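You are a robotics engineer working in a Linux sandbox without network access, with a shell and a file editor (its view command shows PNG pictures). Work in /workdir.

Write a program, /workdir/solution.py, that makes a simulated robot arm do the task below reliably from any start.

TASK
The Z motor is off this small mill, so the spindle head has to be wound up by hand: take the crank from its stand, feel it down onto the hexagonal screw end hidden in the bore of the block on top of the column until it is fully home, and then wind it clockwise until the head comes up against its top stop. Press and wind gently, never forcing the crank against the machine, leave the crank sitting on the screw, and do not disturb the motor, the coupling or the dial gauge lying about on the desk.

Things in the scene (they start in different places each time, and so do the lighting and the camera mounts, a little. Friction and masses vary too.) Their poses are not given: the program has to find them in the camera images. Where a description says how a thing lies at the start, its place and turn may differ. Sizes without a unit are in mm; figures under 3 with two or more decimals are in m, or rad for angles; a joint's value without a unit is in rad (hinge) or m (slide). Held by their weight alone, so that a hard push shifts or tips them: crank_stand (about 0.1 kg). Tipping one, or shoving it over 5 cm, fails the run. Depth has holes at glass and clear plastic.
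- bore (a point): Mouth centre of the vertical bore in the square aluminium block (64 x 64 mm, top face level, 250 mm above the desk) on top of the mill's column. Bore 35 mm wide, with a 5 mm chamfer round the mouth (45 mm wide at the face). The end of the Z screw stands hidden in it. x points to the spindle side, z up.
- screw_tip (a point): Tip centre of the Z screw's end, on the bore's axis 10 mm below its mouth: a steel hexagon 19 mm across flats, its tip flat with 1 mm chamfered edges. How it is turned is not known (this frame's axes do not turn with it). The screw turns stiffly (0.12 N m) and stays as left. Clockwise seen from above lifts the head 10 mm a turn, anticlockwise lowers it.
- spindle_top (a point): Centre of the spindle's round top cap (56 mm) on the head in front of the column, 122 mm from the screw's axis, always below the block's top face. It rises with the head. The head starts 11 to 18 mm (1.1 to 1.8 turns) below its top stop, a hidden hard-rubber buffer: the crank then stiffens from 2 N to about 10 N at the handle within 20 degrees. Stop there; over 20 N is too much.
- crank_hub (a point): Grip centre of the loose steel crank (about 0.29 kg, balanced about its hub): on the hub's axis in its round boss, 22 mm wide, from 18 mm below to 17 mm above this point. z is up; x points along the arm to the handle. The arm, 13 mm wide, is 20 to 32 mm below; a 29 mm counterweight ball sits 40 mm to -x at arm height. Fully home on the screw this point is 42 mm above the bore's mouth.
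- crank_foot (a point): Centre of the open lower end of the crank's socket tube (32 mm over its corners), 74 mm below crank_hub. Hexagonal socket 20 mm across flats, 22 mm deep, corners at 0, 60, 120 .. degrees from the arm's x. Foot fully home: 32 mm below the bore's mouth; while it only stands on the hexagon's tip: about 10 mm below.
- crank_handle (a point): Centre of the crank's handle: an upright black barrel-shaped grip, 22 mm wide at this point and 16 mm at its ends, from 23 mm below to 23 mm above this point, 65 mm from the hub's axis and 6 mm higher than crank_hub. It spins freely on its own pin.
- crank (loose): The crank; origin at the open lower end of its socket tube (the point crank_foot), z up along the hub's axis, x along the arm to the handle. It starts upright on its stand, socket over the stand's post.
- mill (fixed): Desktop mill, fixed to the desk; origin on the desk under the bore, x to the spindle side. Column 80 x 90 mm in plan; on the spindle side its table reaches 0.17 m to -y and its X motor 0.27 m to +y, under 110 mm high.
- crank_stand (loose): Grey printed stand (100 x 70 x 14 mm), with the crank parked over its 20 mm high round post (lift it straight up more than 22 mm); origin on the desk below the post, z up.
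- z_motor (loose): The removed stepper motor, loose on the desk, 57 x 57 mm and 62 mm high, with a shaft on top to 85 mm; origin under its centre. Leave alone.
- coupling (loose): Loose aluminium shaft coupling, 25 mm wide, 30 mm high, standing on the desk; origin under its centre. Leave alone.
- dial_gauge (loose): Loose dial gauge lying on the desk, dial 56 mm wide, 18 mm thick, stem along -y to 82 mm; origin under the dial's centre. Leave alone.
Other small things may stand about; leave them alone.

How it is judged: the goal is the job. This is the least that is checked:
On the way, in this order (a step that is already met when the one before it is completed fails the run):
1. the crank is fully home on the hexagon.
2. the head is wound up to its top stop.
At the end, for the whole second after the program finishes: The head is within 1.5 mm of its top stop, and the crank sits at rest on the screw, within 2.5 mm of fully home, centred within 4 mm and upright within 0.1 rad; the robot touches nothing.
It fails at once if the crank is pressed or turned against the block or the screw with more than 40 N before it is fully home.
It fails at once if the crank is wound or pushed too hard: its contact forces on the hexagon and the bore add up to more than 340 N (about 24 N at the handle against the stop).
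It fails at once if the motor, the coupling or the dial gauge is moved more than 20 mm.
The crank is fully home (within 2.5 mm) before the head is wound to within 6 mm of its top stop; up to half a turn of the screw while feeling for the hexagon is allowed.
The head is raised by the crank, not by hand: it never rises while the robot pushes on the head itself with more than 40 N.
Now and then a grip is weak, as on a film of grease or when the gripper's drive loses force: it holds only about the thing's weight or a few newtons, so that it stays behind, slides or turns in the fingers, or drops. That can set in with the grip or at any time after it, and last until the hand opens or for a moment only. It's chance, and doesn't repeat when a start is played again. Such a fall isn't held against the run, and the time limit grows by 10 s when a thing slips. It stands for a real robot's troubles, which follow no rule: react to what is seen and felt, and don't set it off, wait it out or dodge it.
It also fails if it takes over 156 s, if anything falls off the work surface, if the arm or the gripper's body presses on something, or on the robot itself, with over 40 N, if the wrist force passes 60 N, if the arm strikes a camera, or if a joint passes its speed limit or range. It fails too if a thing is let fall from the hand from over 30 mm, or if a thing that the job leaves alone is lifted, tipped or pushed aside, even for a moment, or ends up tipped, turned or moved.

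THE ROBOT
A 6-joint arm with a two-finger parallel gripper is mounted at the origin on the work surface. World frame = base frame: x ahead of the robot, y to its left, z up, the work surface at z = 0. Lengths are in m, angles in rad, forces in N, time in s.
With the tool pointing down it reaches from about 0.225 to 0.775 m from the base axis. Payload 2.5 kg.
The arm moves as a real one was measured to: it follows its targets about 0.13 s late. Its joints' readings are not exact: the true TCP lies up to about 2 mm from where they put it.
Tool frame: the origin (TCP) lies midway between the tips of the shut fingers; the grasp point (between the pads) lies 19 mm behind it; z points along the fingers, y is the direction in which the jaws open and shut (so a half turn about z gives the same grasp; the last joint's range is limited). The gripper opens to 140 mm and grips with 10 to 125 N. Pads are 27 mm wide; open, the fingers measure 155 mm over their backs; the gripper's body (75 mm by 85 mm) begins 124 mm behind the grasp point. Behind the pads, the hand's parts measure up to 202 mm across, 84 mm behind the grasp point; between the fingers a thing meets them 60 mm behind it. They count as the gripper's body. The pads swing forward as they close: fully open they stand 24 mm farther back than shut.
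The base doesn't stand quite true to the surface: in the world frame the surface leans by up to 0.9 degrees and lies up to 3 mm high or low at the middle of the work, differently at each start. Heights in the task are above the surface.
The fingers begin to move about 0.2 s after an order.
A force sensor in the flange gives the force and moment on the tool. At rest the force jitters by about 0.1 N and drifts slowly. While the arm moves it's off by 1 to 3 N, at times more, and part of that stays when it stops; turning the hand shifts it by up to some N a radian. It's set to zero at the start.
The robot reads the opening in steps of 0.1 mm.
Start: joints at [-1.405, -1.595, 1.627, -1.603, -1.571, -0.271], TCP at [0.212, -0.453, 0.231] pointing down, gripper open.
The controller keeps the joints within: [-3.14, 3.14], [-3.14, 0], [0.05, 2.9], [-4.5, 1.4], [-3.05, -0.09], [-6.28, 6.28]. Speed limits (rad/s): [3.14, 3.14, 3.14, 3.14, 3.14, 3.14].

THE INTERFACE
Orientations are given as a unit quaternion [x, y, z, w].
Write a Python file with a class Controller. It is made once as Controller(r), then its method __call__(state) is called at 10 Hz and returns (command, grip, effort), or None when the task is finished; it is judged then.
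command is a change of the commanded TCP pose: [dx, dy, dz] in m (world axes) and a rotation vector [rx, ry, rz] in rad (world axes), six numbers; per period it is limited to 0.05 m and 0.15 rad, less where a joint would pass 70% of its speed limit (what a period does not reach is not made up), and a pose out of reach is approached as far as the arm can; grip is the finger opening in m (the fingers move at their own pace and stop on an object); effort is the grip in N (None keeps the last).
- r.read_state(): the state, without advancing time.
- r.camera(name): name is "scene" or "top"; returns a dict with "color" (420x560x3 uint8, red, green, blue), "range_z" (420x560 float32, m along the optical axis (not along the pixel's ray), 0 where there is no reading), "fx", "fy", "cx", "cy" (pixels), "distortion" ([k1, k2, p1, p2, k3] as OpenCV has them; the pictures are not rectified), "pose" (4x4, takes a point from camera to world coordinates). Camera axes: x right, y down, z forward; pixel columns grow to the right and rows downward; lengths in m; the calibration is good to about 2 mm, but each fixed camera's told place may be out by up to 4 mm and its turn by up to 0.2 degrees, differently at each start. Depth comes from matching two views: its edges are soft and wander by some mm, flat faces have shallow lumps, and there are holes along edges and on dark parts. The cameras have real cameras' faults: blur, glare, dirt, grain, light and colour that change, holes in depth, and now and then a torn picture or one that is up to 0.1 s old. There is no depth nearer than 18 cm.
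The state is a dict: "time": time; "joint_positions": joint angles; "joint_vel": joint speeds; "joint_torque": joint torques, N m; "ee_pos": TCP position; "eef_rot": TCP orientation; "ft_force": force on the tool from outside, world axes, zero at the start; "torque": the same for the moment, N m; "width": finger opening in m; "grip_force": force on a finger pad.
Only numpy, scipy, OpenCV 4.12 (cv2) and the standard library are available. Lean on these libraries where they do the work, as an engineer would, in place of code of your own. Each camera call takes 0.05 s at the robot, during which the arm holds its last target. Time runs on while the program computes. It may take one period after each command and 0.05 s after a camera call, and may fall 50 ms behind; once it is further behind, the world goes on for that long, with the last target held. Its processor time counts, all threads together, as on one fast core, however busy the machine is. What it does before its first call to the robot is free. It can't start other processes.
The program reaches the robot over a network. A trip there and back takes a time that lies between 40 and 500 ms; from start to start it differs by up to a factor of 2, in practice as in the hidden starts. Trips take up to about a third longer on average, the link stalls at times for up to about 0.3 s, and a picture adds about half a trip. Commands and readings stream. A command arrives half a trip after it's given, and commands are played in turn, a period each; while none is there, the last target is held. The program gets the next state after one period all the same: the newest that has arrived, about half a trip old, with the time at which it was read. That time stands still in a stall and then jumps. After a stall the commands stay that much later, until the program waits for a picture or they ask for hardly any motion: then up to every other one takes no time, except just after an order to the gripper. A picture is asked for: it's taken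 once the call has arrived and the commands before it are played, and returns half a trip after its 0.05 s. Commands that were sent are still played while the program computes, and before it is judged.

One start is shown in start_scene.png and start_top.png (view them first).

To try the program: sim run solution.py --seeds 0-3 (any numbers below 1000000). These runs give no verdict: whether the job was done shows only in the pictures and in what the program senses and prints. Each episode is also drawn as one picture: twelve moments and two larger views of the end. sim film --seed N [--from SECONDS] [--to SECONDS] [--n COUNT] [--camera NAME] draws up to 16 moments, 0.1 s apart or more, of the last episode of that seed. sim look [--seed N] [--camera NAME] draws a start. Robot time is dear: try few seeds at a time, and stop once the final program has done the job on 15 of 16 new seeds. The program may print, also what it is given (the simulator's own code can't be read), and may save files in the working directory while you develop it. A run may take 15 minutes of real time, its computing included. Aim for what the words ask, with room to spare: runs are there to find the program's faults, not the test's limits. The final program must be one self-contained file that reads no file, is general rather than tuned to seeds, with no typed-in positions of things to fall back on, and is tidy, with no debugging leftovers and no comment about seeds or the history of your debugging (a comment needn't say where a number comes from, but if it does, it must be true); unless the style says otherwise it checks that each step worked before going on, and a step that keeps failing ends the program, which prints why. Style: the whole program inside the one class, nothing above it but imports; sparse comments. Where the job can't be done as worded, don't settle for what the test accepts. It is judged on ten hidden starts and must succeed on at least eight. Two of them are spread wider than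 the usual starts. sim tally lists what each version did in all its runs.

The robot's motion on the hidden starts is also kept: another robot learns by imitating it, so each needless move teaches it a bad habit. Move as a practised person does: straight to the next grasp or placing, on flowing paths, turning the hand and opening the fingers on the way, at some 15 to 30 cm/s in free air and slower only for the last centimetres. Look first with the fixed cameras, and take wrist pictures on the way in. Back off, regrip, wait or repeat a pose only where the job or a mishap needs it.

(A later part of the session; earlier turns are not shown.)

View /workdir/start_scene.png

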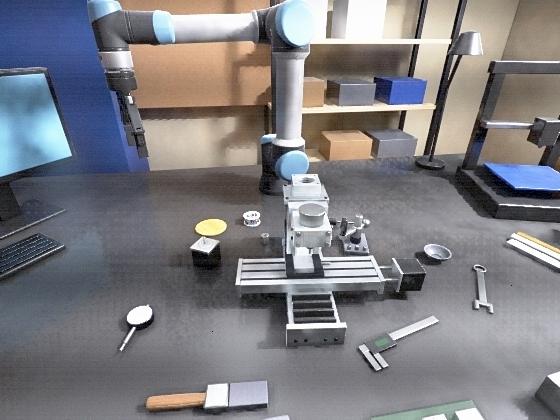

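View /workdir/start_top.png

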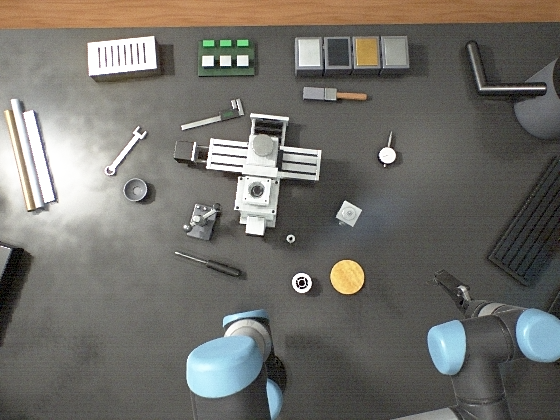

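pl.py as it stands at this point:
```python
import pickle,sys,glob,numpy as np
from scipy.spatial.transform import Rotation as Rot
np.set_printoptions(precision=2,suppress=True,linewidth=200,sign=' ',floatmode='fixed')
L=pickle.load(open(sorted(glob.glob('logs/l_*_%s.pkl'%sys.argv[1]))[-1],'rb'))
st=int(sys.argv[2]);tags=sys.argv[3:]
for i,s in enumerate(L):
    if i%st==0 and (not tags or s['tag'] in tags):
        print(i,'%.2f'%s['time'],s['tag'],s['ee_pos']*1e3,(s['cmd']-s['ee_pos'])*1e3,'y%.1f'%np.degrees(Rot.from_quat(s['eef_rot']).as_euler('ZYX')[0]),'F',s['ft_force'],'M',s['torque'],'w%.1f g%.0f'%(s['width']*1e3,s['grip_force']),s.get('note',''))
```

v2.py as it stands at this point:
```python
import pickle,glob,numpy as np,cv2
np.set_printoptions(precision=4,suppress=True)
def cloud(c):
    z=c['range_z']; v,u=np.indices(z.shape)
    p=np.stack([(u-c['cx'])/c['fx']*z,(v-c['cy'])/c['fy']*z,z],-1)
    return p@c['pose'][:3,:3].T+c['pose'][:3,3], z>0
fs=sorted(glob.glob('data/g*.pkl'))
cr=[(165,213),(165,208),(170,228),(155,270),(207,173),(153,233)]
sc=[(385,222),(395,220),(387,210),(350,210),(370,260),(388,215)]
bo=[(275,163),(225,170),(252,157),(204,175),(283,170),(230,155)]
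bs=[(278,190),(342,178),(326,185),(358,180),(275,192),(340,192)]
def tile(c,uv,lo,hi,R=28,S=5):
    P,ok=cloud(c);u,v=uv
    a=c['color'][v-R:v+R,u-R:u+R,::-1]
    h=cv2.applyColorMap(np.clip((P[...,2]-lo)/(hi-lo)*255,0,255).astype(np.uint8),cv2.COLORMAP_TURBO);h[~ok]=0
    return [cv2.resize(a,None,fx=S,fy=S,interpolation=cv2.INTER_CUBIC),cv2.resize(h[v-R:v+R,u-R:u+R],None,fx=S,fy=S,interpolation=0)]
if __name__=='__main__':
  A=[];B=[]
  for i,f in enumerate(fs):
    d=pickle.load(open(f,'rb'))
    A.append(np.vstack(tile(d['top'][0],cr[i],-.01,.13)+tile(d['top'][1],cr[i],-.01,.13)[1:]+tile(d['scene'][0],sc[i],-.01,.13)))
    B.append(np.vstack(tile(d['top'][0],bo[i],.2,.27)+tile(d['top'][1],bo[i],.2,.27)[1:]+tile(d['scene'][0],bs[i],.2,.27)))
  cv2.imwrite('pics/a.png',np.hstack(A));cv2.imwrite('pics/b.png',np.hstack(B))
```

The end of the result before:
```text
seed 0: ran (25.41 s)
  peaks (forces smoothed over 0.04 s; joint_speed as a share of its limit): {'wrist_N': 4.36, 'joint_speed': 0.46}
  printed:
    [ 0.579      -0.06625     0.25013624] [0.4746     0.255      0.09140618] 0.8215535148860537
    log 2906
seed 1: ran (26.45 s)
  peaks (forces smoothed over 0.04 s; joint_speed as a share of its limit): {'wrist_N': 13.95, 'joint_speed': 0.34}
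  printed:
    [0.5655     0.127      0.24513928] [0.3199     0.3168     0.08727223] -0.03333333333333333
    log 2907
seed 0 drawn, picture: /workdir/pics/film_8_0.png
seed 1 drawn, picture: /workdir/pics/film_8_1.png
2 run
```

```bash
cd /workdir; python3 pl.py 2906 2 | tail -n +12
```

```bash
cd /workdir; python3 pl.py 2907 1 close held side;  python3 pl.py 2907 2 down
```

View /workdir/pics/film_8_1.png

```text
22 3.08 go [349.15 -84.84 309.28] [  51.22  140.15    2.07] y-101.7 F [ 2.76 -0.35  0.89] M [-0.07 -0.10  0.00] w50.1 g0 
24 3.29 go [370.17 -28.06 310.55] [  49.70  135.86    1.35] y-109.6 F [ 3.38 -2.58 -0.66] M [-0.09 -0.11 -0.00] w50.1 g0 
26 3.51 go [ 391.25   28.71  311.22] [  48.12  131.56    0.36] y-117.0 F [ 4.54 -2.35 -1.48] M [-0.09 -0.13 -0.00] w50.1 g0 
28 3.73 go [ 413.10   87.64  311.89] [ 44.92 122.86 -14.96] y-123.6 F [ 4.00 -2.51 -0.27] M [ 0.02 -0.18  0.00] w50.1 g0 
30 3.92 go [ 430.25  133.84  312.23] [ 40.56 111.08 -56.25] y-127.8 F [ 4.24 -3.55 -1.47] M [-0.14 -0.13  0.01] w50.1 g0 
32 4.09 go [ 447.18  179.14  307.57] [  27.36   75.81 -104.70] y-130.8 F [ 4.18 -4.35  0.93] M [-0.10 -0.15  0.00] w50.1 g0 
34 4.32 go [ 465.65  228.99  277.62] [   8.95   26.14 -119.91] y-132.7 F [ 4.18 -3.23  0.70] M [-0.05 -0.17  0.01] w50.1 g0 
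36 4.53 go [ 473.72  251.36  226.70] [   0.89    3.77 -103.47] y-132.9 F [ 4.87 -2.35 -0.38] M [-0.09 -0.19  0.02] w50.1 g0 
38 4.72 go [ 474.86  255.03  177.62] [ -0.26   0.10 -77.90] y-132.9 F [ 4.30 -3.91 -0.34] M [-0.12 -0.14  0.01] w50.1 g0 
40 4.92 go [ 474.78  255.16  138.34] [ -0.18  -0.03 -50.35] y-132.9 F [ 4.39 -3.67  0.16] M [-0.12 -0.16  0.01] w50.1 g0 
42 5.13 go [ 474.63  255.12  108.86] [ -0.03   0.00 -24.87] y-132.9 F [ 2.83 -4.49 -1.40] M [-0.14 -0.15  0.02] w50.1 g0 
44 5.28 go [ 474.53  255.10   95.22] [  0.07   0.03 -15.23] y-132.9 F [ 4.51 -4.43 -0.89] M [-0.15 -0.14  0.02] w50.1 g0 
46 5.53 close [ 474.57  255.11   85.91] [ 0.03  0.01 -6.50] y-132.9 F [ 4.02 -4.59  0.18] M [-0.15 -0.15  0.01] w50.1 g0 
48 5.71 close [ 474.60  255.12   82.14] [-0.00  0.00 -2.74] y-132.9 F [ 4.42 -4.69  0.19] M [-0.15 -0.15  0.01] w50.1 g0 
50 5.92 close [ 474.57  255.13   79.61] [ 0.03 -0.00 -0.20] y-132.9 F [ 4.47 -3.91 -0.09] M [-0.15 -0.14  0.02] w50.1 g0 
52 6.12 close [ 474.61  255.12   79.42] [-0.01  0.01 -0.01] y-132.9 F [ 5.17 -5.93  2.91] M [-0.76 -0.58  0.03] w21.5 g6 
54 6.33 close [ 474.81  255.06   79.70] [-0.21  0.07 -0.29] y-132.9 F [ 3.80 -5.17  3.92] M [-0.49  0.03  0.01] w18.9 g58 
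56 6.53 close [ 474.81  255.05   79.70] [-0.21  0.08 -0.29] y-132.9 F [ 3.66 -4.77  3.61] M [-0.50  0.02  0.01] w18.9 g58 
58 6.72 close [ 474.82  255.06   79.70] [-0.22  0.07 -0.30] y-132.9 F [ 4.04 -4.96  4.02] M [-0.49  0.04  0.00] w18.9 g58 
60 6.90 close [ 474.83  255.05   79.70] [-0.23  0.08 -0.30] y-132.9 F [ 3.51 -5.13  4.13] M [-0.49  0.02 -0.00] w18.9 g58 
62 7.11 close [ 474.82  255.06   79.70] [-0.22  0.06 -0.29] y-132.9 F [ 3.57 -4.65  3.71] M [-0.49  0.03 -0.00] w18.9 g58 
64 7.33 carry [ 474.82  255.05   79.70] [-0.21  0.08  4.70] y-132.9 F [ 3.96 -4.68  4.02] M [-0.49  0.02 -0.00] w18.9 g58 
66 7.51 carry [ 474.82  255.06   79.70] [-0.22  0.07 29.71] y-132.9 F [ 3.62 -4.56  3.68] M [-0.49  0.03  0.01] w18.9 g58 
68 7.72 carry [ 474.29  255.03   80.70] [  0.31   0.10  70.70] y-132.9 F [ 3.69 -3.65 -4.76] M [-0.12 -0.14  0.02] w18.9 g58 
70 7.92 carry [ 474.27  255.03   96.61] [  0.34   0.09  98.80] y-132.9 F [ 3.83 -2.88 -3.88] M [-0.14 -0.16  0.01] w18.9 g59 
72 8.12 carry [ 474.58  255.11  131.61] [   0.02    0.01  107.80] y-132.9 F [ 3.10 -3.70 -3.62] M [-0.12 -0.17  0.01] w18.9 g59 
74 8.31 carry [ 474.79  255.18  171.39] [ -0.18  -0.05 112.02] y-132.9 F [ 3.64 -4.45 -3.83] M [-0.13 -0.15  0.01] w18.9 g59 
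76 8.53 carry [ 474.83  255.18  219.06] [  0.13  -1.15 108.28] y-132.9 F [ 3.59 -2.89 -4.61] M [-0.14 -0.16  0.02] w18.9 g59 
78 8.72 carry [ 474.85  255.19  261.27] [  8.19 -26.10  98.50] y-132.9 F [ 4.50 -4.48 -2.54] M [-0.14 -0.17  0.02] w18.9 g59 
80 8.93 carry [ 475.02  254.77  308.97] [ 21.49 -67.22  53.78] y-132.9 F [ 1.78 -3.69 -3.44] M [-0.07 -0.14  0.01] w18.9 g59 
82 9.11 carry [ 478.40  244.57  344.15] [ 31.67 -98.87  18.16] y-132.9 F [ 2.69 -3.07 -2.84] M [ 0.10 -0.09  0.01] w18.9 g59 
84 9.32 carry [ 490.74  206.40  361.54] [  32.91 -102.57    0.35] y-132.9 F [ 4.62 -3.29 -3.24] M [-0.08 -0.16  0.02] w18.9 g59 
86 9.53 carry [ 504.68  163.08  362.18] [  32.53 -101.10   -0.73] y-132.9 F [ 4.60 -3.78 -4.18] M [-0.14 -0.16  0.02] w18.9 g59 
88 9.72 carry [ 517.65  123.01  361.81] [  33.12 -102.88   -0.78] y-132.9 F [ 3.70 -3.82 -4.62] M [-0.13 -0.17  0.02] w18.9 g59 
90 9.92 carry [ 530.65   82.93  361.35] [  33.42 -103.83   -0.76] y-132.9 F [ 3.84 -3.02 -4.32] M [-0.13 -0.18  0.01] w18.9 g59 
92 10.12 carry [ 544.77   39.35  360.95] [ 29.72 -92.39  -4.93] y-132.9 F [ 4.62 -2.69 -4.69] M [-0.11 -0.19  0.02] w18.9 g59 
94 10.32 carry [558.25  -2.24 360.52] [ 20.73 -64.69 -20.49] y-132.9 F [ 4.56 -3.77 -3.47] M [-0.14 -0.16  0.02] w18.9 g59 
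96 10.50 carry [568.78 -34.88 358.86] [ 10.20 -32.07 -30.26] y-132.9 F [ 4.25 -4.61 -2.20] M [-0.22 -0.17  0.02] w18.9 g59 
98 10.72 carry [577.49 -62.21 347.39] [  1.49  -4.76 -22.79] y-133.0 F [ 4.55 -5.14 -2.72] M [-0.29 -0.21  0.02] w18.9 g59 
100 10.92 carry [578.78 -66.72 333.09] [  0.20  -0.26 -12.48] y-132.9 F [ 4.72 -4.27 -4.12] M [-0.16 -0.17  0.02] w18.9 g59 
102 11.12 hover [578.87 -66.91 326.20] [ 0.11 -0.06 -6.06] y-132.9 F [ 3.63 -4.39 -3.68] M [-0.16 -0.15  0.01] w18.9 g59 
104 11.32 hover [578.90 -66.94 322.11] [ 0.09 -0.03 -1.98] y-132.9 F [ 3.10 -4.24 -3.78] M [-0.15 -0.14  0.01] w18.9 g59 
106 11.53 hover [578.86 -66.92 319.95] [ 0.12 -0.05  0.18] y-132.9 F [ 3.82 -4.03 -3.78] M [-0.14 -0.15  0.01] w18.9 g59 
108 11.68 hover [578.88 -66.94 319.81] [ 0.10 -0.04  0.32] y-132.9 F [ 3.74 -4.27 -3.57] M [-0.13 -0.16  0.01] w18.9 g59 
110 11.92 hover [578.88 -66.93 319.79] [ 0.10 -0.05  0.34] y-132.9 F [ 4.05 -3.95 -3.58] M [-0.14 -0.15  0.01] w18.9 g59 
112 12.12 hover [578.88 -66.93 319.80] [ 0.10 -0.04  0.33] y-132.9 F [ 4.18 -3.73 -3.74] M [-0.15 -0.15  0.01] w18.9 g59 
114 13.43 down [578.88 -66.92 319.79] [ 0.10 -0.05  0.04] y-132.9 F [ 4.00 -3.83 -3.53] M [-0.15 -0.16  0.01] w18.9 g59 
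116 13.64 down [578.88 -66.93 319.80] [ 0.10 -0.03 -0.56] y-132.9 F [ 4.06 -4.00 -3.83] M [-0.14 -0.15  0.02] w18.9 g59 
118 13.82 down [578.89 -66.93 319.67] [ 0.09 -0.03 -1.04] y-132.9 F [ 4.17 -3.93 -3.51] M [-0.15 -0.15  0.01] w18.9 g59 
120 14.05 down [578.88 -66.93 319.12] [ 0.10 -0.03 -1.08] y-132.9 F [ 3.45 -3.40 -3.43] M [-0.13 -0.16  0.00] w18.9 g59 
122 14.23 down [578.88 -66.91 318.59] [ 0.10 -0.04 -1.16] y-132.9 F [ 3.65 -3.80 -3.12] M [-0.13 -0.14  0.02] w18.9 g59 
124 14.44 down [578.87 -66.92 317.97] [ 0.11 -0.03 -1.14] y-132.9 F [ 3.90 -3.79 -3.48] M [-0.15 -0.15  0.01] w18.9 g59 
126 14.64 down [578.88 -66.91 317.37] [ 0.11 -0.02 -1.13] y-132.9 F [ 3.71 -4.32 -3.71] M [-0.15 -0.15  0.01] w18.9 g59 
128 14.85 down [578.87 -66.90 316.74] [ 0.11 -0.03 -1.11] y-132.9 F [ 3.83 -4.22 -3.45] M [-0.15 -0.15  0.01] w18.9 g59 
130 15.03 down [578.88 -66.89 316.22] [ 0.10 -0.03 -1.19] y-132.9 F [ 3.78 -4.12 -3.45] M [-0.14 -0.16  0.01] w18.9 g59 
132 15.21 down [578.87 -66.88 315.66] [ 0.11 -0.04 -1.23] y-132.9 F [ 3.65 -4.22 -3.43] M [-0.16 -0.16  0.01] w18.9 g59 
134 15.44 down [578.88 -66.88 314.96] [ 0.11 -0.03 -1.12] y-132.9 F [ 3.65 -4.23 -3.32] M [-0.15 -0.16  0.01] w18.9 g59 
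136 15.64 down [578.87 -66.88 314.38] [ 0.11 -0.03 -1.14] y-132.9 F [ 4.21 -4.41 -3.54] M [-0.16 -0.16  0.01] w18.9 g59 
138 15.83 down [578.88 -66.88 313.80] [ 0.10 -0.02 -1.16] y-132.9 F [ 4.12 -3.80 -3.38] M [-0.15 -0.16  0.01] w18.9 g59 
140 16.02 down [578.87 -66.86 313.22] [ 0.11 -0.03 -1.19] y-132.9 F [ 4.20 -4.14 -3.34] M [-0.14 -0.16  0.00] w18.9 g59 
142 16.23 down [578.92 -66.85 312.73] [ 0.07 -0.03 -1.29] y-132.9 F [ 3.97 -3.44 -1.62] M [-0.09 -0.10  0.01] w18.9 g59 
144 16.40 down [578.96 -66.84 312.36] [ 0.03 -0.04 -1.53] y-132.9 F [ 3.32 -3.69 -0.00] M [-0.05 -0.04  0.00] w18.9 g59 
146 16.63 down [579.01 -66.84 311.87] [-0.03 -0.03 -1.64] y-132.9 F [ 3.67 -3.30  2.26] M [ 0.03  0.03  0.01] w18.9 g59 
148 16.82 held [579.04 -66.65 310.96] [-0.06 -0.22 -0.73] y-132.9 F [ 5.12 -2.56 -2.37] M [ 0.33 -0.56  0.00] w18.9 g59 
150 17.01 held [579.05 -66.64 310.42] [-0.07 -0.24 -0.19] y-132.9 F [ 5.31 -2.94 -2.29] M [ 0.34 -0.58  0.01] w18.9 g59 
152 17.23 held [579.06 -66.62 310.08] [-0.08 -0.25  0.15] y-132.9 F [ 5.22 -2.86 -1.99] M [ 0.36 -0.60  0.01] w18.9 g59 
154 17.43 held [579.07 -66.62 310.06] [-0.08 -0.25  0.18] y-132.9 F [ 5.12 -2.74 -2.11] M [ 0.36 -0.60 -0.00] w18.9 g59 
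156 17.63 held [579.06 -66.62 310.06] [-0.08 -0.25  0.18] y-132.9 F [ 5.25 -2.57 -2.23] M [ 0.36 -0.59  0.00] w18.9 g59 
158 17.84 held [579.06 -66.62 310.05] [-0.08 -0.26  0.18] y-132.9 F [ 5.12 -2.50 -2.11] M [ 0.36 -0.59  0.01] w18.9 g59 
160 18.02 held [579.06 -66.61 310.06] [-0.08 -0.26  0.17] y-132.9 F [ 4.82 -2.64 -2.35] M [ 0.36 -0.60  0.00] w18.9 g59 
162 18.25 side [579.06 -66.62 310.06] [ 0.12 -0.26  0.17] y-132.9 F [ 5.02 -2.77 -1.87] M [ 0.37 -0.60  0.01] w18.9 g59 
164 18.42 side [579.06 -66.62 310.06] [ 0.52 -0.25  0.18] y-132.9 F [ 5.20 -2.68 -2.29] M [ 0.36 -0.59  0.01] w18.9 g59 
166 18.63 side [579.10 -66.61 310.05] [ 0.88 -0.26  0.19] y-132.9 F [ 5.08 -2.78 -2.61] M [ 0.37 -0.52  0.00] w18.9 g59 
168 18.84 side [579.37 -66.62 309.97] [ 1.01 -0.25  0.26] y-132.9 F [ 3.98 -2.60 -3.22] M [ 0.37 -0.28 -0.01] w18.9 g59 
170 19.02 side [579.68 -66.66 309.92] [ 0.90 -0.21  0.31] y-132.9 F [ 4.22 -3.40 -3.63] M [ 0.23 -0.19 -0.00] w18.9 g59 
172 19.21 side [580.02 -66.71 309.88] [ 0.56 -0.16  0.35] y-132.9 F [ 3.92 -3.43 -3.70] M [ 0.11 -0.12  0.00] w18.9 g59 
174 19.44 side [580.34 -66.71 309.87] [ 0.24 -0.16  0.37] y-132.9 F [ 3.23 -3.19 -3.63] M [ 0.12  0.13 -0.00] w18.9 g59 
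176 19.59 side [580.38 -66.72 309.86] [ 0.00 -0.16  0.38] y-132.9 F [ 3.21 -3.31 -3.67] M [ 0.12  0.13  0.00] w18.9 g59 
178 19.83 side [580.38 -66.72 309.86] [-0.40 -0.16  0.38] y-132.9 F [ 3.39 -3.14 -3.51] M [ 0.12  0.13 -0.01] w18.9 g59 
180 20.04 side [580.33 -66.74 309.85] [-0.75 -0.13  0.38] y-132.9 F [ 3.42 -3.30 -3.36] M [ 0.09  0.04  0.01] w18.9 g59 
182 20.24 side [580.07 -66.77 309.89] [-0.89 -0.10  0.34] y-132.9 F [ 4.26 -3.55 -3.54] M [-0.02 -0.27  0.02] w18.9 g59 
184 20.43 side [579.79 -66.78 309.92] [-0.80 -0.09  0.32] y-132.9 F [ 4.97 -4.01 -4.11] M [-0.05 -0.49  0.02] w18.9 g59 
186 20.62 side [579.46 -66.78 309.95] [-0.47 -0.09  0.29] y-132.9 F [ 5.73 -3.43 -3.90] M [-0.01 -0.73  0.01] w18.9 g59 
188 20.84 side [579.15 -66.76 309.98] [-0.17 -0.11  0.26] y-132.9 F [ 6.32 -3.74 -3.60] M [ 0.03 -0.90  0.03] w18.9 g59 
190 21.04 side [579.12 -66.75 309.99] [-0.14  0.08  0.25] y-132.9 F [ 6.16 -3.59 -3.56] M [ 0.02 -0.93  0.03] w18.9 g59 
192 21.22 side [579.12 -66.75 309.98] [-0.14  0.48  0.25] y-132.9 F [ 6.58 -3.69 -3.59] M [ 0.03 -0.94  0.03] w18.9 g59 
194 21.44 side [579.13 -66.65 309.97] [-0.14  0.78  0.27] y-132.9 F [ 6.11 -3.39 -3.43] M [ 0.00 -0.93  0.03] w18.9 g59 
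196 21.64 side [579.06 -66.34 309.96] [-0.08  0.87  0.27] y-132.9 F [ 5.75 -3.43 -4.00] M [-0.02 -0.73  0.04] w18.9 g59 
198 21.85 side [578.99 -65.96 309.94] [-0.01  0.69  0.29] y-132.9 F [ 5.47 -3.63 -3.53] M [-0.07 -0.48  0.03] w18.9 g59 
200 22.02 side [578.93 -65.65 309.92] [ 0.05  0.37  0.32] y-132.9 F [ 4.76 -3.74 -3.74] M [-0.10 -0.30  0.02] w18.9 g59 
202 22.15 side [578.89 -65.40 309.90] [ 0.09  0.13  0.33] y-132.9 F [ 4.06 -3.68 -3.86] M [-0.16 -0.22  0.02] w18.9 g59 
204 22.43 side [578.89 -65.26 309.89] [ 0.10 -0.22  0.34] y-132.9 F [ 4.64 -3.72 -3.43] M [-0.20 -0.23  0.02] w18.9 g59 
206 22.62 side [578.90 -65.27 309.90] [ 0.08 -0.60  0.33] y-132.9 F [ 4.48 -3.92 -3.66] M [-0.20 -0.23  0.02] w18.9 g59 
208 22.83 side [578.89 -65.35 309.90] [ 0.10 -0.92  0.33] y-132.9 F [ 4.58 -3.61 -3.36] M [-0.18 -0.22  0.02] w18.9 g59 
210 23.04 side [578.88 -65.63 309.90] [ 0.10 -1.04  0.33] y-132.9 F [ 4.49 -3.51 -3.48] M [-0.04 -0.19  0.01] w18.9 g59 
212 23.23 side [578.88 -65.93 309.89] [ 0.10 -0.94  0.35] y-132.9 F [ 3.88 -2.71 -3.54] M [ 0.16 -0.18 -0.00] w18.9 g59 
214 23.43 side [578.89 -66.24 309.88] [ 0.09 -0.64  0.35] y-132.9 F [ 4.24 -2.33 -3.32] M [ 0.41 -0.20 -0.01] w18.9 g59 
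216 23.63 side [578.90 -66.50 309.90] [ 0.09 -0.38  0.34] y-132.9 F [ 4.30 -2.27 -3.42] M [ 0.58 -0.22 -0.01] w18.9 g59
```

```text
47 6.09 close [ 319.64  316.79   88.71] [  0.08   0.04 -13.44] y-1.9 F [ 1.78  4.16 -0.25] M [ 0.03 -0.05  0.07] w50.1 g0 
48 6.19 close [ 319.67  316.81   84.47] [ 0.06  0.03 -9.20] y-1.9 F [ 1.30  4.14 -0.36] M [ 0.02 -0.04  0.06] w50.1 g0 
49 6.31 close [ 319.71  316.83   81.51] [ 0.02  0.01 -6.24] y-1.9 F [ 1.29  3.74  0.03] M [ 0.03 -0.04  0.07] w50.1 g0 
50 6.42 close [ 319.72  316.84   79.26] [ 0.01 -0.00 -3.99] y-1.9 F [ 1.27  3.88  0.38] M [ 0.03 -0.04  0.06] w50.1 g0 
51 6.51 close [ 319.72  316.85   77.42] [ 0.00 -0.01 -2.14] y-1.9 F [ 2.13  3.39  0.19] M [ 0.03 -0.04  0.07] w50.1 g0 
52 6.60 close [ 319.68  316.81   75.94] [ 0.04  0.02 -0.67] y-1.9 F [ 2.03  4.04 -0.34] M [ 0.02 -0.05  0.07] w50.1 g0 
53 6.70 close [ 319.70  316.83   75.41] [ 0.03  0.01 -0.13] y-1.9 F [ 1.64  3.64  0.25] M [ 0.03 -0.04  0.07] w50.1 g0 
54 6.81 close [ 319.71  316.84   75.29] [ 0.01 -0.01 -0.02] y-1.9 F [ 2.00  4.15  0.06] M [ 0.03 -0.05  0.08] w47.7 g0 
55 6.89 close [ 319.75  316.74   75.28] [-0.02  0.09 -0.00] y-1.9 F [ 1.95  2.53  0.76] M [-0.27 -0.08  0.08] w27.7 g0 
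56 6.99 close [ 319.78  316.70   75.32] [-0.05  0.14 -0.04] y-1.9 F [ 1.97  2.54  1.68] M [-0.49  0.03  0.07] w19.1 g58 
57 7.10 close [ 319.78  316.70   75.31] [-0.05  0.13 -0.04] y-1.9 F [ 2.04  2.29  1.68] M [-0.48  0.02  0.07] w19.1 g58 
58 7.20 close [ 319.78  316.70   75.31] [-0.05  0.14 -0.04] y-1.9 F [ 1.91  2.23  1.88] M [-0.48  0.03  0.08] w19.1 g58 
59 7.29 close [ 319.78  316.70   75.30] [-0.05  0.14 -0.03] y-1.9 F [ 2.10  2.32  1.93] M [-0.47  0.03  0.07] w19.1 g58 
60 7.41 close [ 319.78  316.70   75.31] [-0.05  0.13 -0.04] y-1.9 F [ 2.02  2.29  1.94] M [-0.47  0.03  0.08] w19.1 g58 
61 7.50 close [ 319.78  316.70   75.31] [-0.05  0.13 -0.03] y-1.9 F [ 1.95  2.65  2.01] M [-0.48  0.02  0.07] w19.1 g58 
62 7.62 close [ 319.78  316.71   75.32] [-0.06  0.13 -0.04] y-1.9 F [ 1.78  2.74  1.64] M [-0.47  0.02  0.09] w19.1 g58 
63 7.71 close [ 319.79  316.70   75.32] [-0.06  0.14 -0.04] y-1.9 F [ 2.11  2.62  1.87] M [-0.46  0.02  0.07] w19.1 g58 
64 7.79 close [ 319.77  316.70   75.30] [-0.04  0.14 -0.03] y-1.9 F [ 1.88  2.28  1.67] M [-0.47  0.02  0.08] w19.1 g58 
145 17.57 held [ 566.50  126.74  308.02] [-0.12  0.08 -2.18] y-1.9 F [ 0.59  2.93  5.99] M [-0.16  0.26  0.08] w19.1 g59 
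146 17.67 held [ 566.54  126.73  307.90] [-0.16  0.09 -2.06] y-1.9 F [ 0.37  2.93  7.60] M [-0.21  0.33  0.09] w19.1 g59 
147 17.73 held [ 566.57  126.70  307.80] [-0.19  0.12 -1.97] y-1.9 F [ 0.52  2.89  8.81] M [-0.23  0.37  0.08] w19.1 g59 
148 17.78 held [ 566.59  126.69  307.73] [-0.21  0.13 -1.89] y-1.9 F [ 0.60  3.13  9.69] M [-0.23  0.40  0.08] w19.1 g59 
149 17.88 held [ 566.59  126.59  307.49] [-0.21  0.23 -1.66] y-1.9 F [  0.60   2.10  10.35] M [-0.56  0.47  0.05] w19.1 g59 
150 18.02 held [ 566.63  126.54  307.24] [-0.25  0.28 -1.40] y-1.9 F [  0.05   1.91  11.67] M [-0.64  0.54  0.05] w19.1 g59 
151 18.08 held [ 566.64  126.52  307.12] [-0.27  0.30 -1.28] y-1.9 F [  0.36   1.62  12.48] M [-0.68  0.57  0.05] w19.1 g59 
152 18.26 held [ 566.65  126.51  306.98] [-0.27  0.31 -1.15] y-1.9 F [  0.36   1.50  12.49] M [-0.70  0.59  0.04] w19.1 g59 
153 18.36 held [ 566.63  126.50  306.95] [-0.26  0.32 -1.12] y-1.9 F [  0.03   1.66  12.37] M [-0.70  0.59  0.04] w19.1 g59 
154 18.46 held [ 566.64  126.50  306.94] [-0.26  0.32 -1.11] y-1.9 F [-0.05  1.16 12.84] M [-0.71  0.59  0.04] w19.1 g59 
155 18.57 held [ 566.65  126.50  306.95] [-0.27  0.32 -1.12] y-1.9 F [-0.07  1.60 12.81] M [-0.71  0.59  0.04] w19.1 g59 
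156 18.68 held [ 566.64  126.50  306.94] [-0.26  0.32 -1.11] y-1.9 F [-0.02  1.43 12.18] M [-0.71  0.59  0.04] w19.1 g59 
157 18.77 held [ 566.64  126.50  306.95] [-0.26  0.32 -1.11] y-1.9 F [  0.33   1.85  12.61] M [-0.71  0.59  0.04] w19.1 g59 
158 18.88 held [ 566.64  126.50  306.93] [-0.26  0.32 -1.10] y-1.9 F [-0.17  1.37 12.34] M [-0.72  0.59  0.04] w19.1 g59 
159 18.94 held [ 566.64  126.50  306.95] [-0.26  0.32 -1.11] y-1.9 F [  0.07   1.32  12.51] M [-0.70  0.59  0.04] w19.1 g59 
160 19.04 side [ 566.64  126.50  306.95] [-0.06  0.32 -1.11] y-1.9 F [  0.15   1.26  12.33] M [-0.70  0.59  0.05] w19.1 g59 
161 19.12 side [ 566.64  126.50  306.95] [ 0.13  0.32 -1.12] y-1.9 F [-0.15  1.58 12.32] M [-0.70  0.58  0.04] w19.1 g59 
162 19.25 side [ 566.64  126.50  306.94] [ 0.33  0.32 -1.11] y-1.9 F [  0.10   1.17  12.91] M [-0.70  0.59  0.04] w19.1 g59 
163 19.35 side [ 566.64  126.51  306.94] [ 0.54  0.31 -1.11] y-1.9 F [  0.01   1.65  12.38] M [-0.71  0.59  0.04] w19.1 g59 
164 19.41 side [ 566.64  126.50  306.95] [ 0.74  0.31 -1.11] y-1.9 F [  0.14   1.63  12.49] M [-0.70  0.59  0.04] w19.1 g59 
165 19.51 side [ 566.64  126.50  306.95] [ 0.94  0.32 -1.11] y-1.9 F [  0.23   1.40  12.59] M [-0.70  0.59  0.05] w19.1 g59 
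166 19.67 side [ 566.70  126.50  306.95] [ 1.08  0.32 -1.12] y-1.9 F [-0.26  1.41 12.46] M [-0.71  0.64  0.04] w19.1 g59 
167 19.76 side [ 566.81  126.50  306.93] [ 1.16  0.32 -1.10] y-1.9 F [-0.34  1.40 12.40] M [-0.71  0.74  0.03] w19.1 g59 
168 19.86 side [ 566.97  126.44  306.89] [ 1.01  0.38 -1.06] y-1.9 F [-0.47  0.78 12.19] M [-0.89  0.84  0.05] w19.1 g59 
169 19.93 side [ 567.10  126.44  306.88] [ 0.88  0.38 -1.05] y-1.9 F [-0.94  0.71 12.38] M [-0.89  0.92  0.04] w19.1 g59 
170 20.07 side [ 567.32  126.43  306.87] [ 0.66  0.39 -1.04] y-1.9 F [-1.51  0.46 12.09] M [-0.91  1.10  0.05] w19.1 g59 
171 20.16 side [ 567.45  126.43  306.86] [ 0.53  0.39 -1.03] y-1.9 F [-1.60  1.03 12.06] M [-0.92  1.19  0.06] w19.1 g59 
172 20.23 side [ 567.56  126.43  306.84] [ 0.42  0.39 -1.01] y-1.9 F [-1.65  0.99 11.83] M [-0.93  1.28  0.06] w19.1 g59 
173 20.33 side [ 567.71  126.39  306.80] [ 0.27  0.43 -0.97] y-1.9 F [-2.10  0.43 11.53] M [-1.06  1.40  0.06] w19.1 g59 
174 20.46 side [ 567.88  126.37  306.79] [-0.10  0.45 -0.96] y-1.9 F [-2.21  0.42 11.61] M [-1.08  1.53  0.05] w19.1 g59 
175 20.52 side [ 567.90  126.37  306.80] [-0.32  0.45 -0.96] y-1.9 F [-2.13  0.38 11.62] M [-1.08  1.54  0.06] w19.1 g59 
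176 20.66 side [ 567.92  126.37  306.78] [-0.54  0.45 -0.95] y-1.9 F [-2.38 -0.04 11.60] M [-1.09  1.55  0.06] w19.1 g59 
177 20.75 side [ 567.91  126.37  306.78] [-0.73  0.45 -0.94] y-1.9 F [-2.24  0.06 11.39] M [-1.10  1.54  0.06] w19.1 g59 
178 20.88 side [ 567.92  126.36  306.78] [-0.94  0.46 -0.94] y-1.9 F [-2.36  0.12 11.31] M [-1.09  1.54  0.07] w19.1 g59 
179 20.95 side [ 567.91  126.37  306.78] [-1.13  0.44 -0.94] y-1.9 F [-2.36 -0.12 11.42] M [-1.09  1.54  0.06] w19.1 g59 
180 21.07 side [ 567.87  126.37  306.79] [-1.29  0.45 -0.95] y-1.9 F [-2.29  0.10 11.56] M [-1.08  1.46  0.05] w19.1 g59 
181 21.18 side [ 567.73  126.36  306.78] [-1.36  0.45 -0.94] y-1.9 F [-1.45  0.40 11.18] M [-1.07  1.33  0.05] w19.1 g59 
182 21.27 side [ 567.60  126.37  306.79] [-1.23  0.44 -0.96] y-1.9 F [-0.91  0.10 11.05] M [-1.06  1.21  0.05] w19.1 g59 
183 21.28 side [ 567.57  126.37  306.79] [-1.19  0.44 -0.96] y-1.9 F [-1.07  0.21 11.21] M [-1.06  1.18  0.06] w19.1 g59 
184 21.38 side [ 567.42  126.37  306.80] [-1.04  0.45 -0.97] y-1.9 F [-0.82  0.08 11.08] M [-1.04  1.03  0.06] w19.1 g59 
185 21.55 side [ 567.17  126.37  306.81] [-0.80  0.45 -0.98] y-1.9 F [-0.22  0.82 11.26] M [-1.02  0.79  0.06] w19.1 g59 
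186 21.68 side [ 566.97  126.39  306.83] [-0.59  0.43 -1.00] y-1.9 F [  0.22   0.48  10.90] M [-1.00  0.59  0.04] w19.1 g59 
187 21.73 side [ 566.89  126.38  306.84] [-0.51  0.44 -1.01] y-1.9 F [  0.58   0.26  11.19] M [-0.99  0.51  0.05] w19.1 g59 
188 21.83 side [ 566.75  126.39  306.84] [-0.37  0.63 -1.01] y-1.9 F [  0.87   0.64  11.23] M [-0.98  0.38  0.04] w19.1 g59 
189 21.96 side [ 566.70  126.37  306.85] [-0.32  0.85 -1.01] y-1.9 F [  0.95   0.60  10.82] M [-0.97  0.34  0.03] w19.1 g59 
190 22.05 side [ 566.69  126.38  306.85] [-0.31  1.04 -1.01] y-1.9 F [  1.15   0.43  10.80] M [-0.97  0.33  0.04] w19.1 g59 
191 22.12 side [ 566.69  126.38  306.85] [-0.32  1.24 -1.01] y-1.9 F [  0.73   0.65  10.81] M [-0.97  0.33  0.03] w19.1 g59 
192 22.26 side [ 566.69  126.38  306.85] [-0.32  1.43 -1.02] y-1.9 F [  1.11   0.99  10.76] M [-0.97  0.33  0.03] w19.1 g59 
193 22.38 side [ 566.69  126.39  306.84] [-0.31  1.63 -1.01] y-1.9 F [  0.80   0.34  11.01] M [-0.97  0.33  0.03] w19.1 g59 
194 22.43 side [ 566.69  126.41  306.84] [-0.31  1.81 -1.01] y-1.9 F [  0.96   0.37  10.91] M [-1.00  0.33  0.03] w19.1 g59 
195 22.52 side [ 566.69  126.49  306.85] [-0.31  1.93 -1.02] y-1.9 F [  0.82   0.06  11.03] M [-1.13  0.34  0.03] w19.1 g59 
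196 22.67 side [ 566.71  126.62  306.86] [-0.33  1.80 -1.03] y-1.9 F [ 0.96 -0.57 11.09] M [-1.45  0.37  0.04] w19.1 g59 
197 22.77 side [ 566.71  126.73  306.87] [-0.33  1.69 -1.04] y-1.9 F [ 1.17 -0.90 11.36] M [-1.69  0.38  0.04] w19.1 g59 
198 22.87 side [ 566.72  126.83  306.90] [-0.34  1.58 -1.07] y-1.9 F [ 1.00 -1.58 11.55] M [-1.89  0.39  0.04] w19.1 g59 
199 22.98 side [ 566.72  126.94  306.90] [-0.35  1.48 -1.07] y-1.9 F [ 0.93 -2.23 11.46] M [-2.13  0.39  0.05] w19.1 g59 
200 23.06 side [ 566.73  127.04  306.91] [-0.35  1.38 -1.08] y-1.9 F [ 0.66 -2.33 11.87] M [-2.31  0.41  0.04] w19.1 g60 
201 23.13 side [ 566.75  127.12  306.90] [-0.37  1.30 -1.07] y-1.9 F [ 0.76 -2.92 12.18] M [-2.50  0.41  0.05] w19.1 g60 
202 23.18 side [ 566.74  127.17  306.93] [-0.36  1.05 -1.10] y-1.9 F [ 0.59 -3.27 12.11] M [-2.60  0.42  0.05] w19.1 g60 
203 23.33 side [ 566.76  127.23  306.94] [-0.38  0.79 -1.11] y-1.9 F [ 0.77 -3.35 12.54] M [-2.73  0.42  0.04] w19.1 g60 
204 23.47 side [ 566.76  127.24  306.94] [-0.38  0.58 -1.11] y-2.0 F [ 0.75 -3.47 12.53] M [-2.73  0.42  0.05] w19.1 g60 
205 23.57 side [ 566.75  127.25  306.95] [-0.37  0.37 -1.11] y-1.9 F [ 1.14 -3.55 12.33] M [-2.73  0.42  0.05] w19.1 g60 
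206 23.67 side [ 566.76  127.25  306.94] [-0.38  0.17 -1.11] y-1.9 F [ 0.82 -3.59 12.15] M [-2.73  0.42  0.05] w19.1 g60 
207 23.77 side [ 566.76  127.25  306.94] [-0.38 -0.03 -1.11] y-1.9 F [ 1.10 -3.41 12.29] M [-2.73  0.42  0.05] w19.1 g60 
208 23.83 side [ 566.77  127.21  306.94] [-0.39 -0.19 -1.11] y-2.0 F [ 0.96 -3.72 12.38] M [-2.69  0.42  0.05] w19.1 g60 
209 23.93 side [ 566.76  127.11  306.95] [-0.39 -0.30 -1.12] y-2.0 F [ 0.89 -3.06 11.94] M [-2.55  0.40  0.04] w19.1 g60 
210 24.07 side [ 566.75  127.00  306.94] [-0.38 -0.18 -1.10] y-1.9 F [ 1.14 -2.20 11.88] M [-2.25  0.38  0.04] w19.1 g60 
211 24.17 side [ 566.74  126.90  306.93] [-0.37 -0.08 -1.10] y-1.9 F [ 0.81 -1.46 11.69] M [-2.04  0.38  0.05] w19.1 g60 
212 24.23 side [ 566.74  126.83  306.92] [-0.36 -0.02 -1.08] y-1.9 F [ 0.87 -1.20 11.87] M [-1.90  0.38  0.05] w19.1 g60 
213 24.37 side [ 566.72  126.68  306.91] [-0.35  0.13 -1.07] y-1.9 F [ 1.20 -0.44 11.50] M [-1.58  0.37  0.04] w19.1 g60 
214 24.47 side [ 566.72  126.58  306.88] [-0.34  0.23 -1.05] y-1.9 F [  0.68   0.01  11.51] M [-1.35  0.34  0.04] w19.1 g59 
215 24.56 side [ 566.71  126.48  306.87] [-0.33  0.34 -1.04] y-1.9 F [  0.85   0.61  11.12] M [-1.15  0.33  0.03] w19.1 g59 
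114 14.46 down [ 566.38  126.80  314.81] [ 0.13 -0.01  0.02] y-1.9 F [ 1.51  3.50 -3.15] M [ 0.02 -0.05  0.06] w19.1 g58 
116 14.64 down [ 566.39  126.80  314.81] [ 0.11 -0.00 -0.58] y-1.9 F [ 1.38  3.64 -2.71] M [ 0.02 -0.05  0.07] w19.1 g58 
118 14.82 down [ 566.40  126.81  314.81] [ 0.09 -0.01 -1.18] y-1.9 F [ 1.52  3.14 -2.62] M [ 0.02 -0.05  0.08] w19.1 g58 
120 15.01 down [ 566.39  126.81  314.68] [ 0.09 -0.01 -1.65] y-1.9 F [ 1.58  3.07 -2.79] M [ 0.02 -0.04  0.05] w19.1 g58 
122 15.21 down [ 566.39  126.79  314.31] [ 0.09  0.01 -1.87] y-1.9 F [ 1.33  3.07 -3.03] M [ 0.02 -0.05  0.06] w19.1 g58 
124 15.47 down [ 566.37  126.80  313.53] [ 0.10 -0.00 -1.70] y-1.9 F [ 1.68  3.17 -2.96] M [ 0.02 -0.05  0.06] w19.1 g58 
126 15.67 down [ 566.36  126.80  312.94] [ 0.10 -0.00 -1.71] y-1.9 F [ 1.25  3.26 -3.34] M [ 0.02 -0.04  0.06] w19.1 g58 
128 15.85 down [ 566.36  126.81  312.39] [ 0.09 -0.01 -1.75] y-1.9 F [ 1.34  3.64 -2.98] M [ 0.03 -0.04  0.06] w19.1 g58 
130 16.05 down [ 566.35  126.82  311.82] [ 0.09 -0.01 -1.79] y-1.9 F [ 1.02  3.54 -3.15] M [ 0.02 -0.04  0.06] w19.1 g58 
132 16.25 down [ 566.33  126.80  311.23] [ 0.10  0.01 -1.79] y-1.9 F [ 0.98  3.39 -3.15] M [ 0.03 -0.04  0.06] w19.1 g58 
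134 16.43 down [ 566.33  126.81  310.69] [ 0.09 -0.00 -1.86] y-1.9 F [ 1.09  3.38 -2.86] M [ 0.02 -0.04  0.05] w19.1 g58 
136 16.63 down [ 566.32  126.80  310.08] [ 0.09  0.01 -1.85] y-1.9 F [ 1.25  3.59 -3.17] M [ 0.02 -0.04  0.06] w19.1 g58 
138 16.88 down [ 566.31  126.81  309.36] [ 0.09  0.00 -1.72] y-1.9 F [ 0.93  3.44 -2.99] M [ 0.02 -0.05  0.07] w19.1 g58 
140 17.06 down [ 566.30  126.82  308.80] [ 0.09 -0.00 -1.77] y-1.9 F [ 0.95  3.28 -2.50] M [ 0.02 -0.05  0.06] w19.1 g58 
142 17.26 down [ 566.37  126.80  308.44] [ 0.01  0.02 -2.00] y-1.9 F [ 0.64  3.27  0.44] M [-0.00  0.07  0.07] w19.1 g58 
144 17.48 down [ 566.46  126.75  308.14] [-0.08  0.06 -2.31] y-1.9 F [ 0.62  3.28  4.33] M [-0.16  0.21  0.07] w19.1 g59
```

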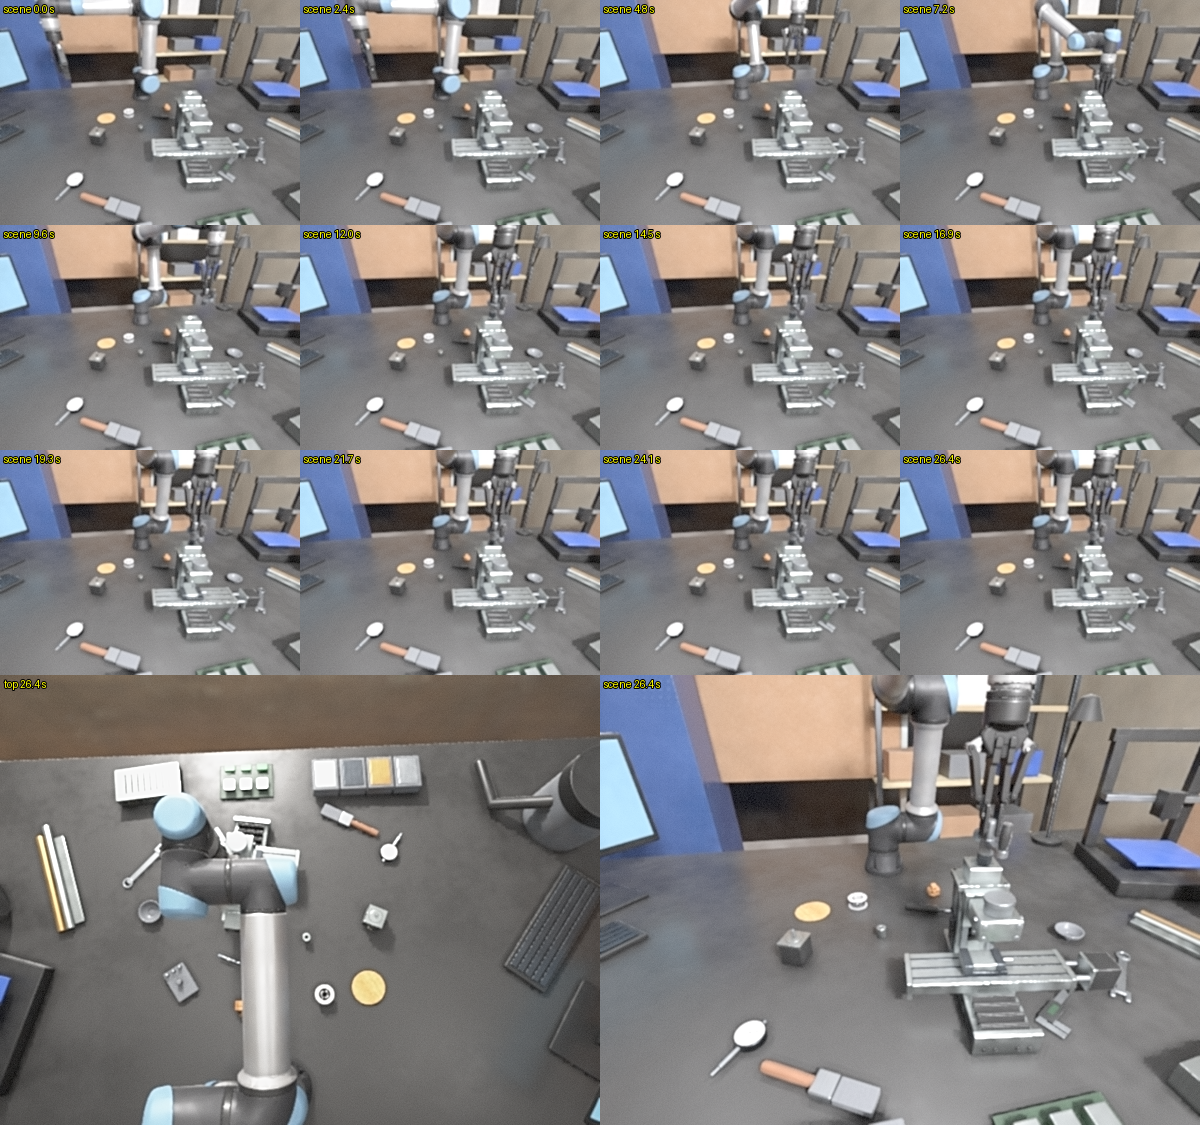

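```bash
cd /workdir; cat > v5.py <<'E'
from v2 import *
T=[]
for f in sorted(glob.glob('logs/h_*.pkl')):
    s,t,st=pickle.load(open(f,'rb'))
    p=st['ee_pos']-[0,0,.035];q=(p-s['pose'][:3,3])@s['pose'][:3,:3];uv=(int(q[0]/q[2]*s['fx']+s['cx']),int(q[1]/q[2]*s['fy']+s['cy']))
    a=tile(s,uv,.2,.36,R=48,S=6)
    u,v=uv;z=s['range_z'][v-48:v+48,u-48:u+48]
    h=cv2.applyColorMap(np.clip((z-q[2]+.06)/.12*255,0,255).astype(np.uint8),cv2.COLORMAP_TURBO);h[z==0]=0
    T.append(np.hstack(a+[cv2.resize(h,None,fx=6,fy=6,interpolation=0)]))
cv2.imwrite('pics/a.png',np.vstack(T))
E
python3 v5.py
```

View /workdir/pics/a.png

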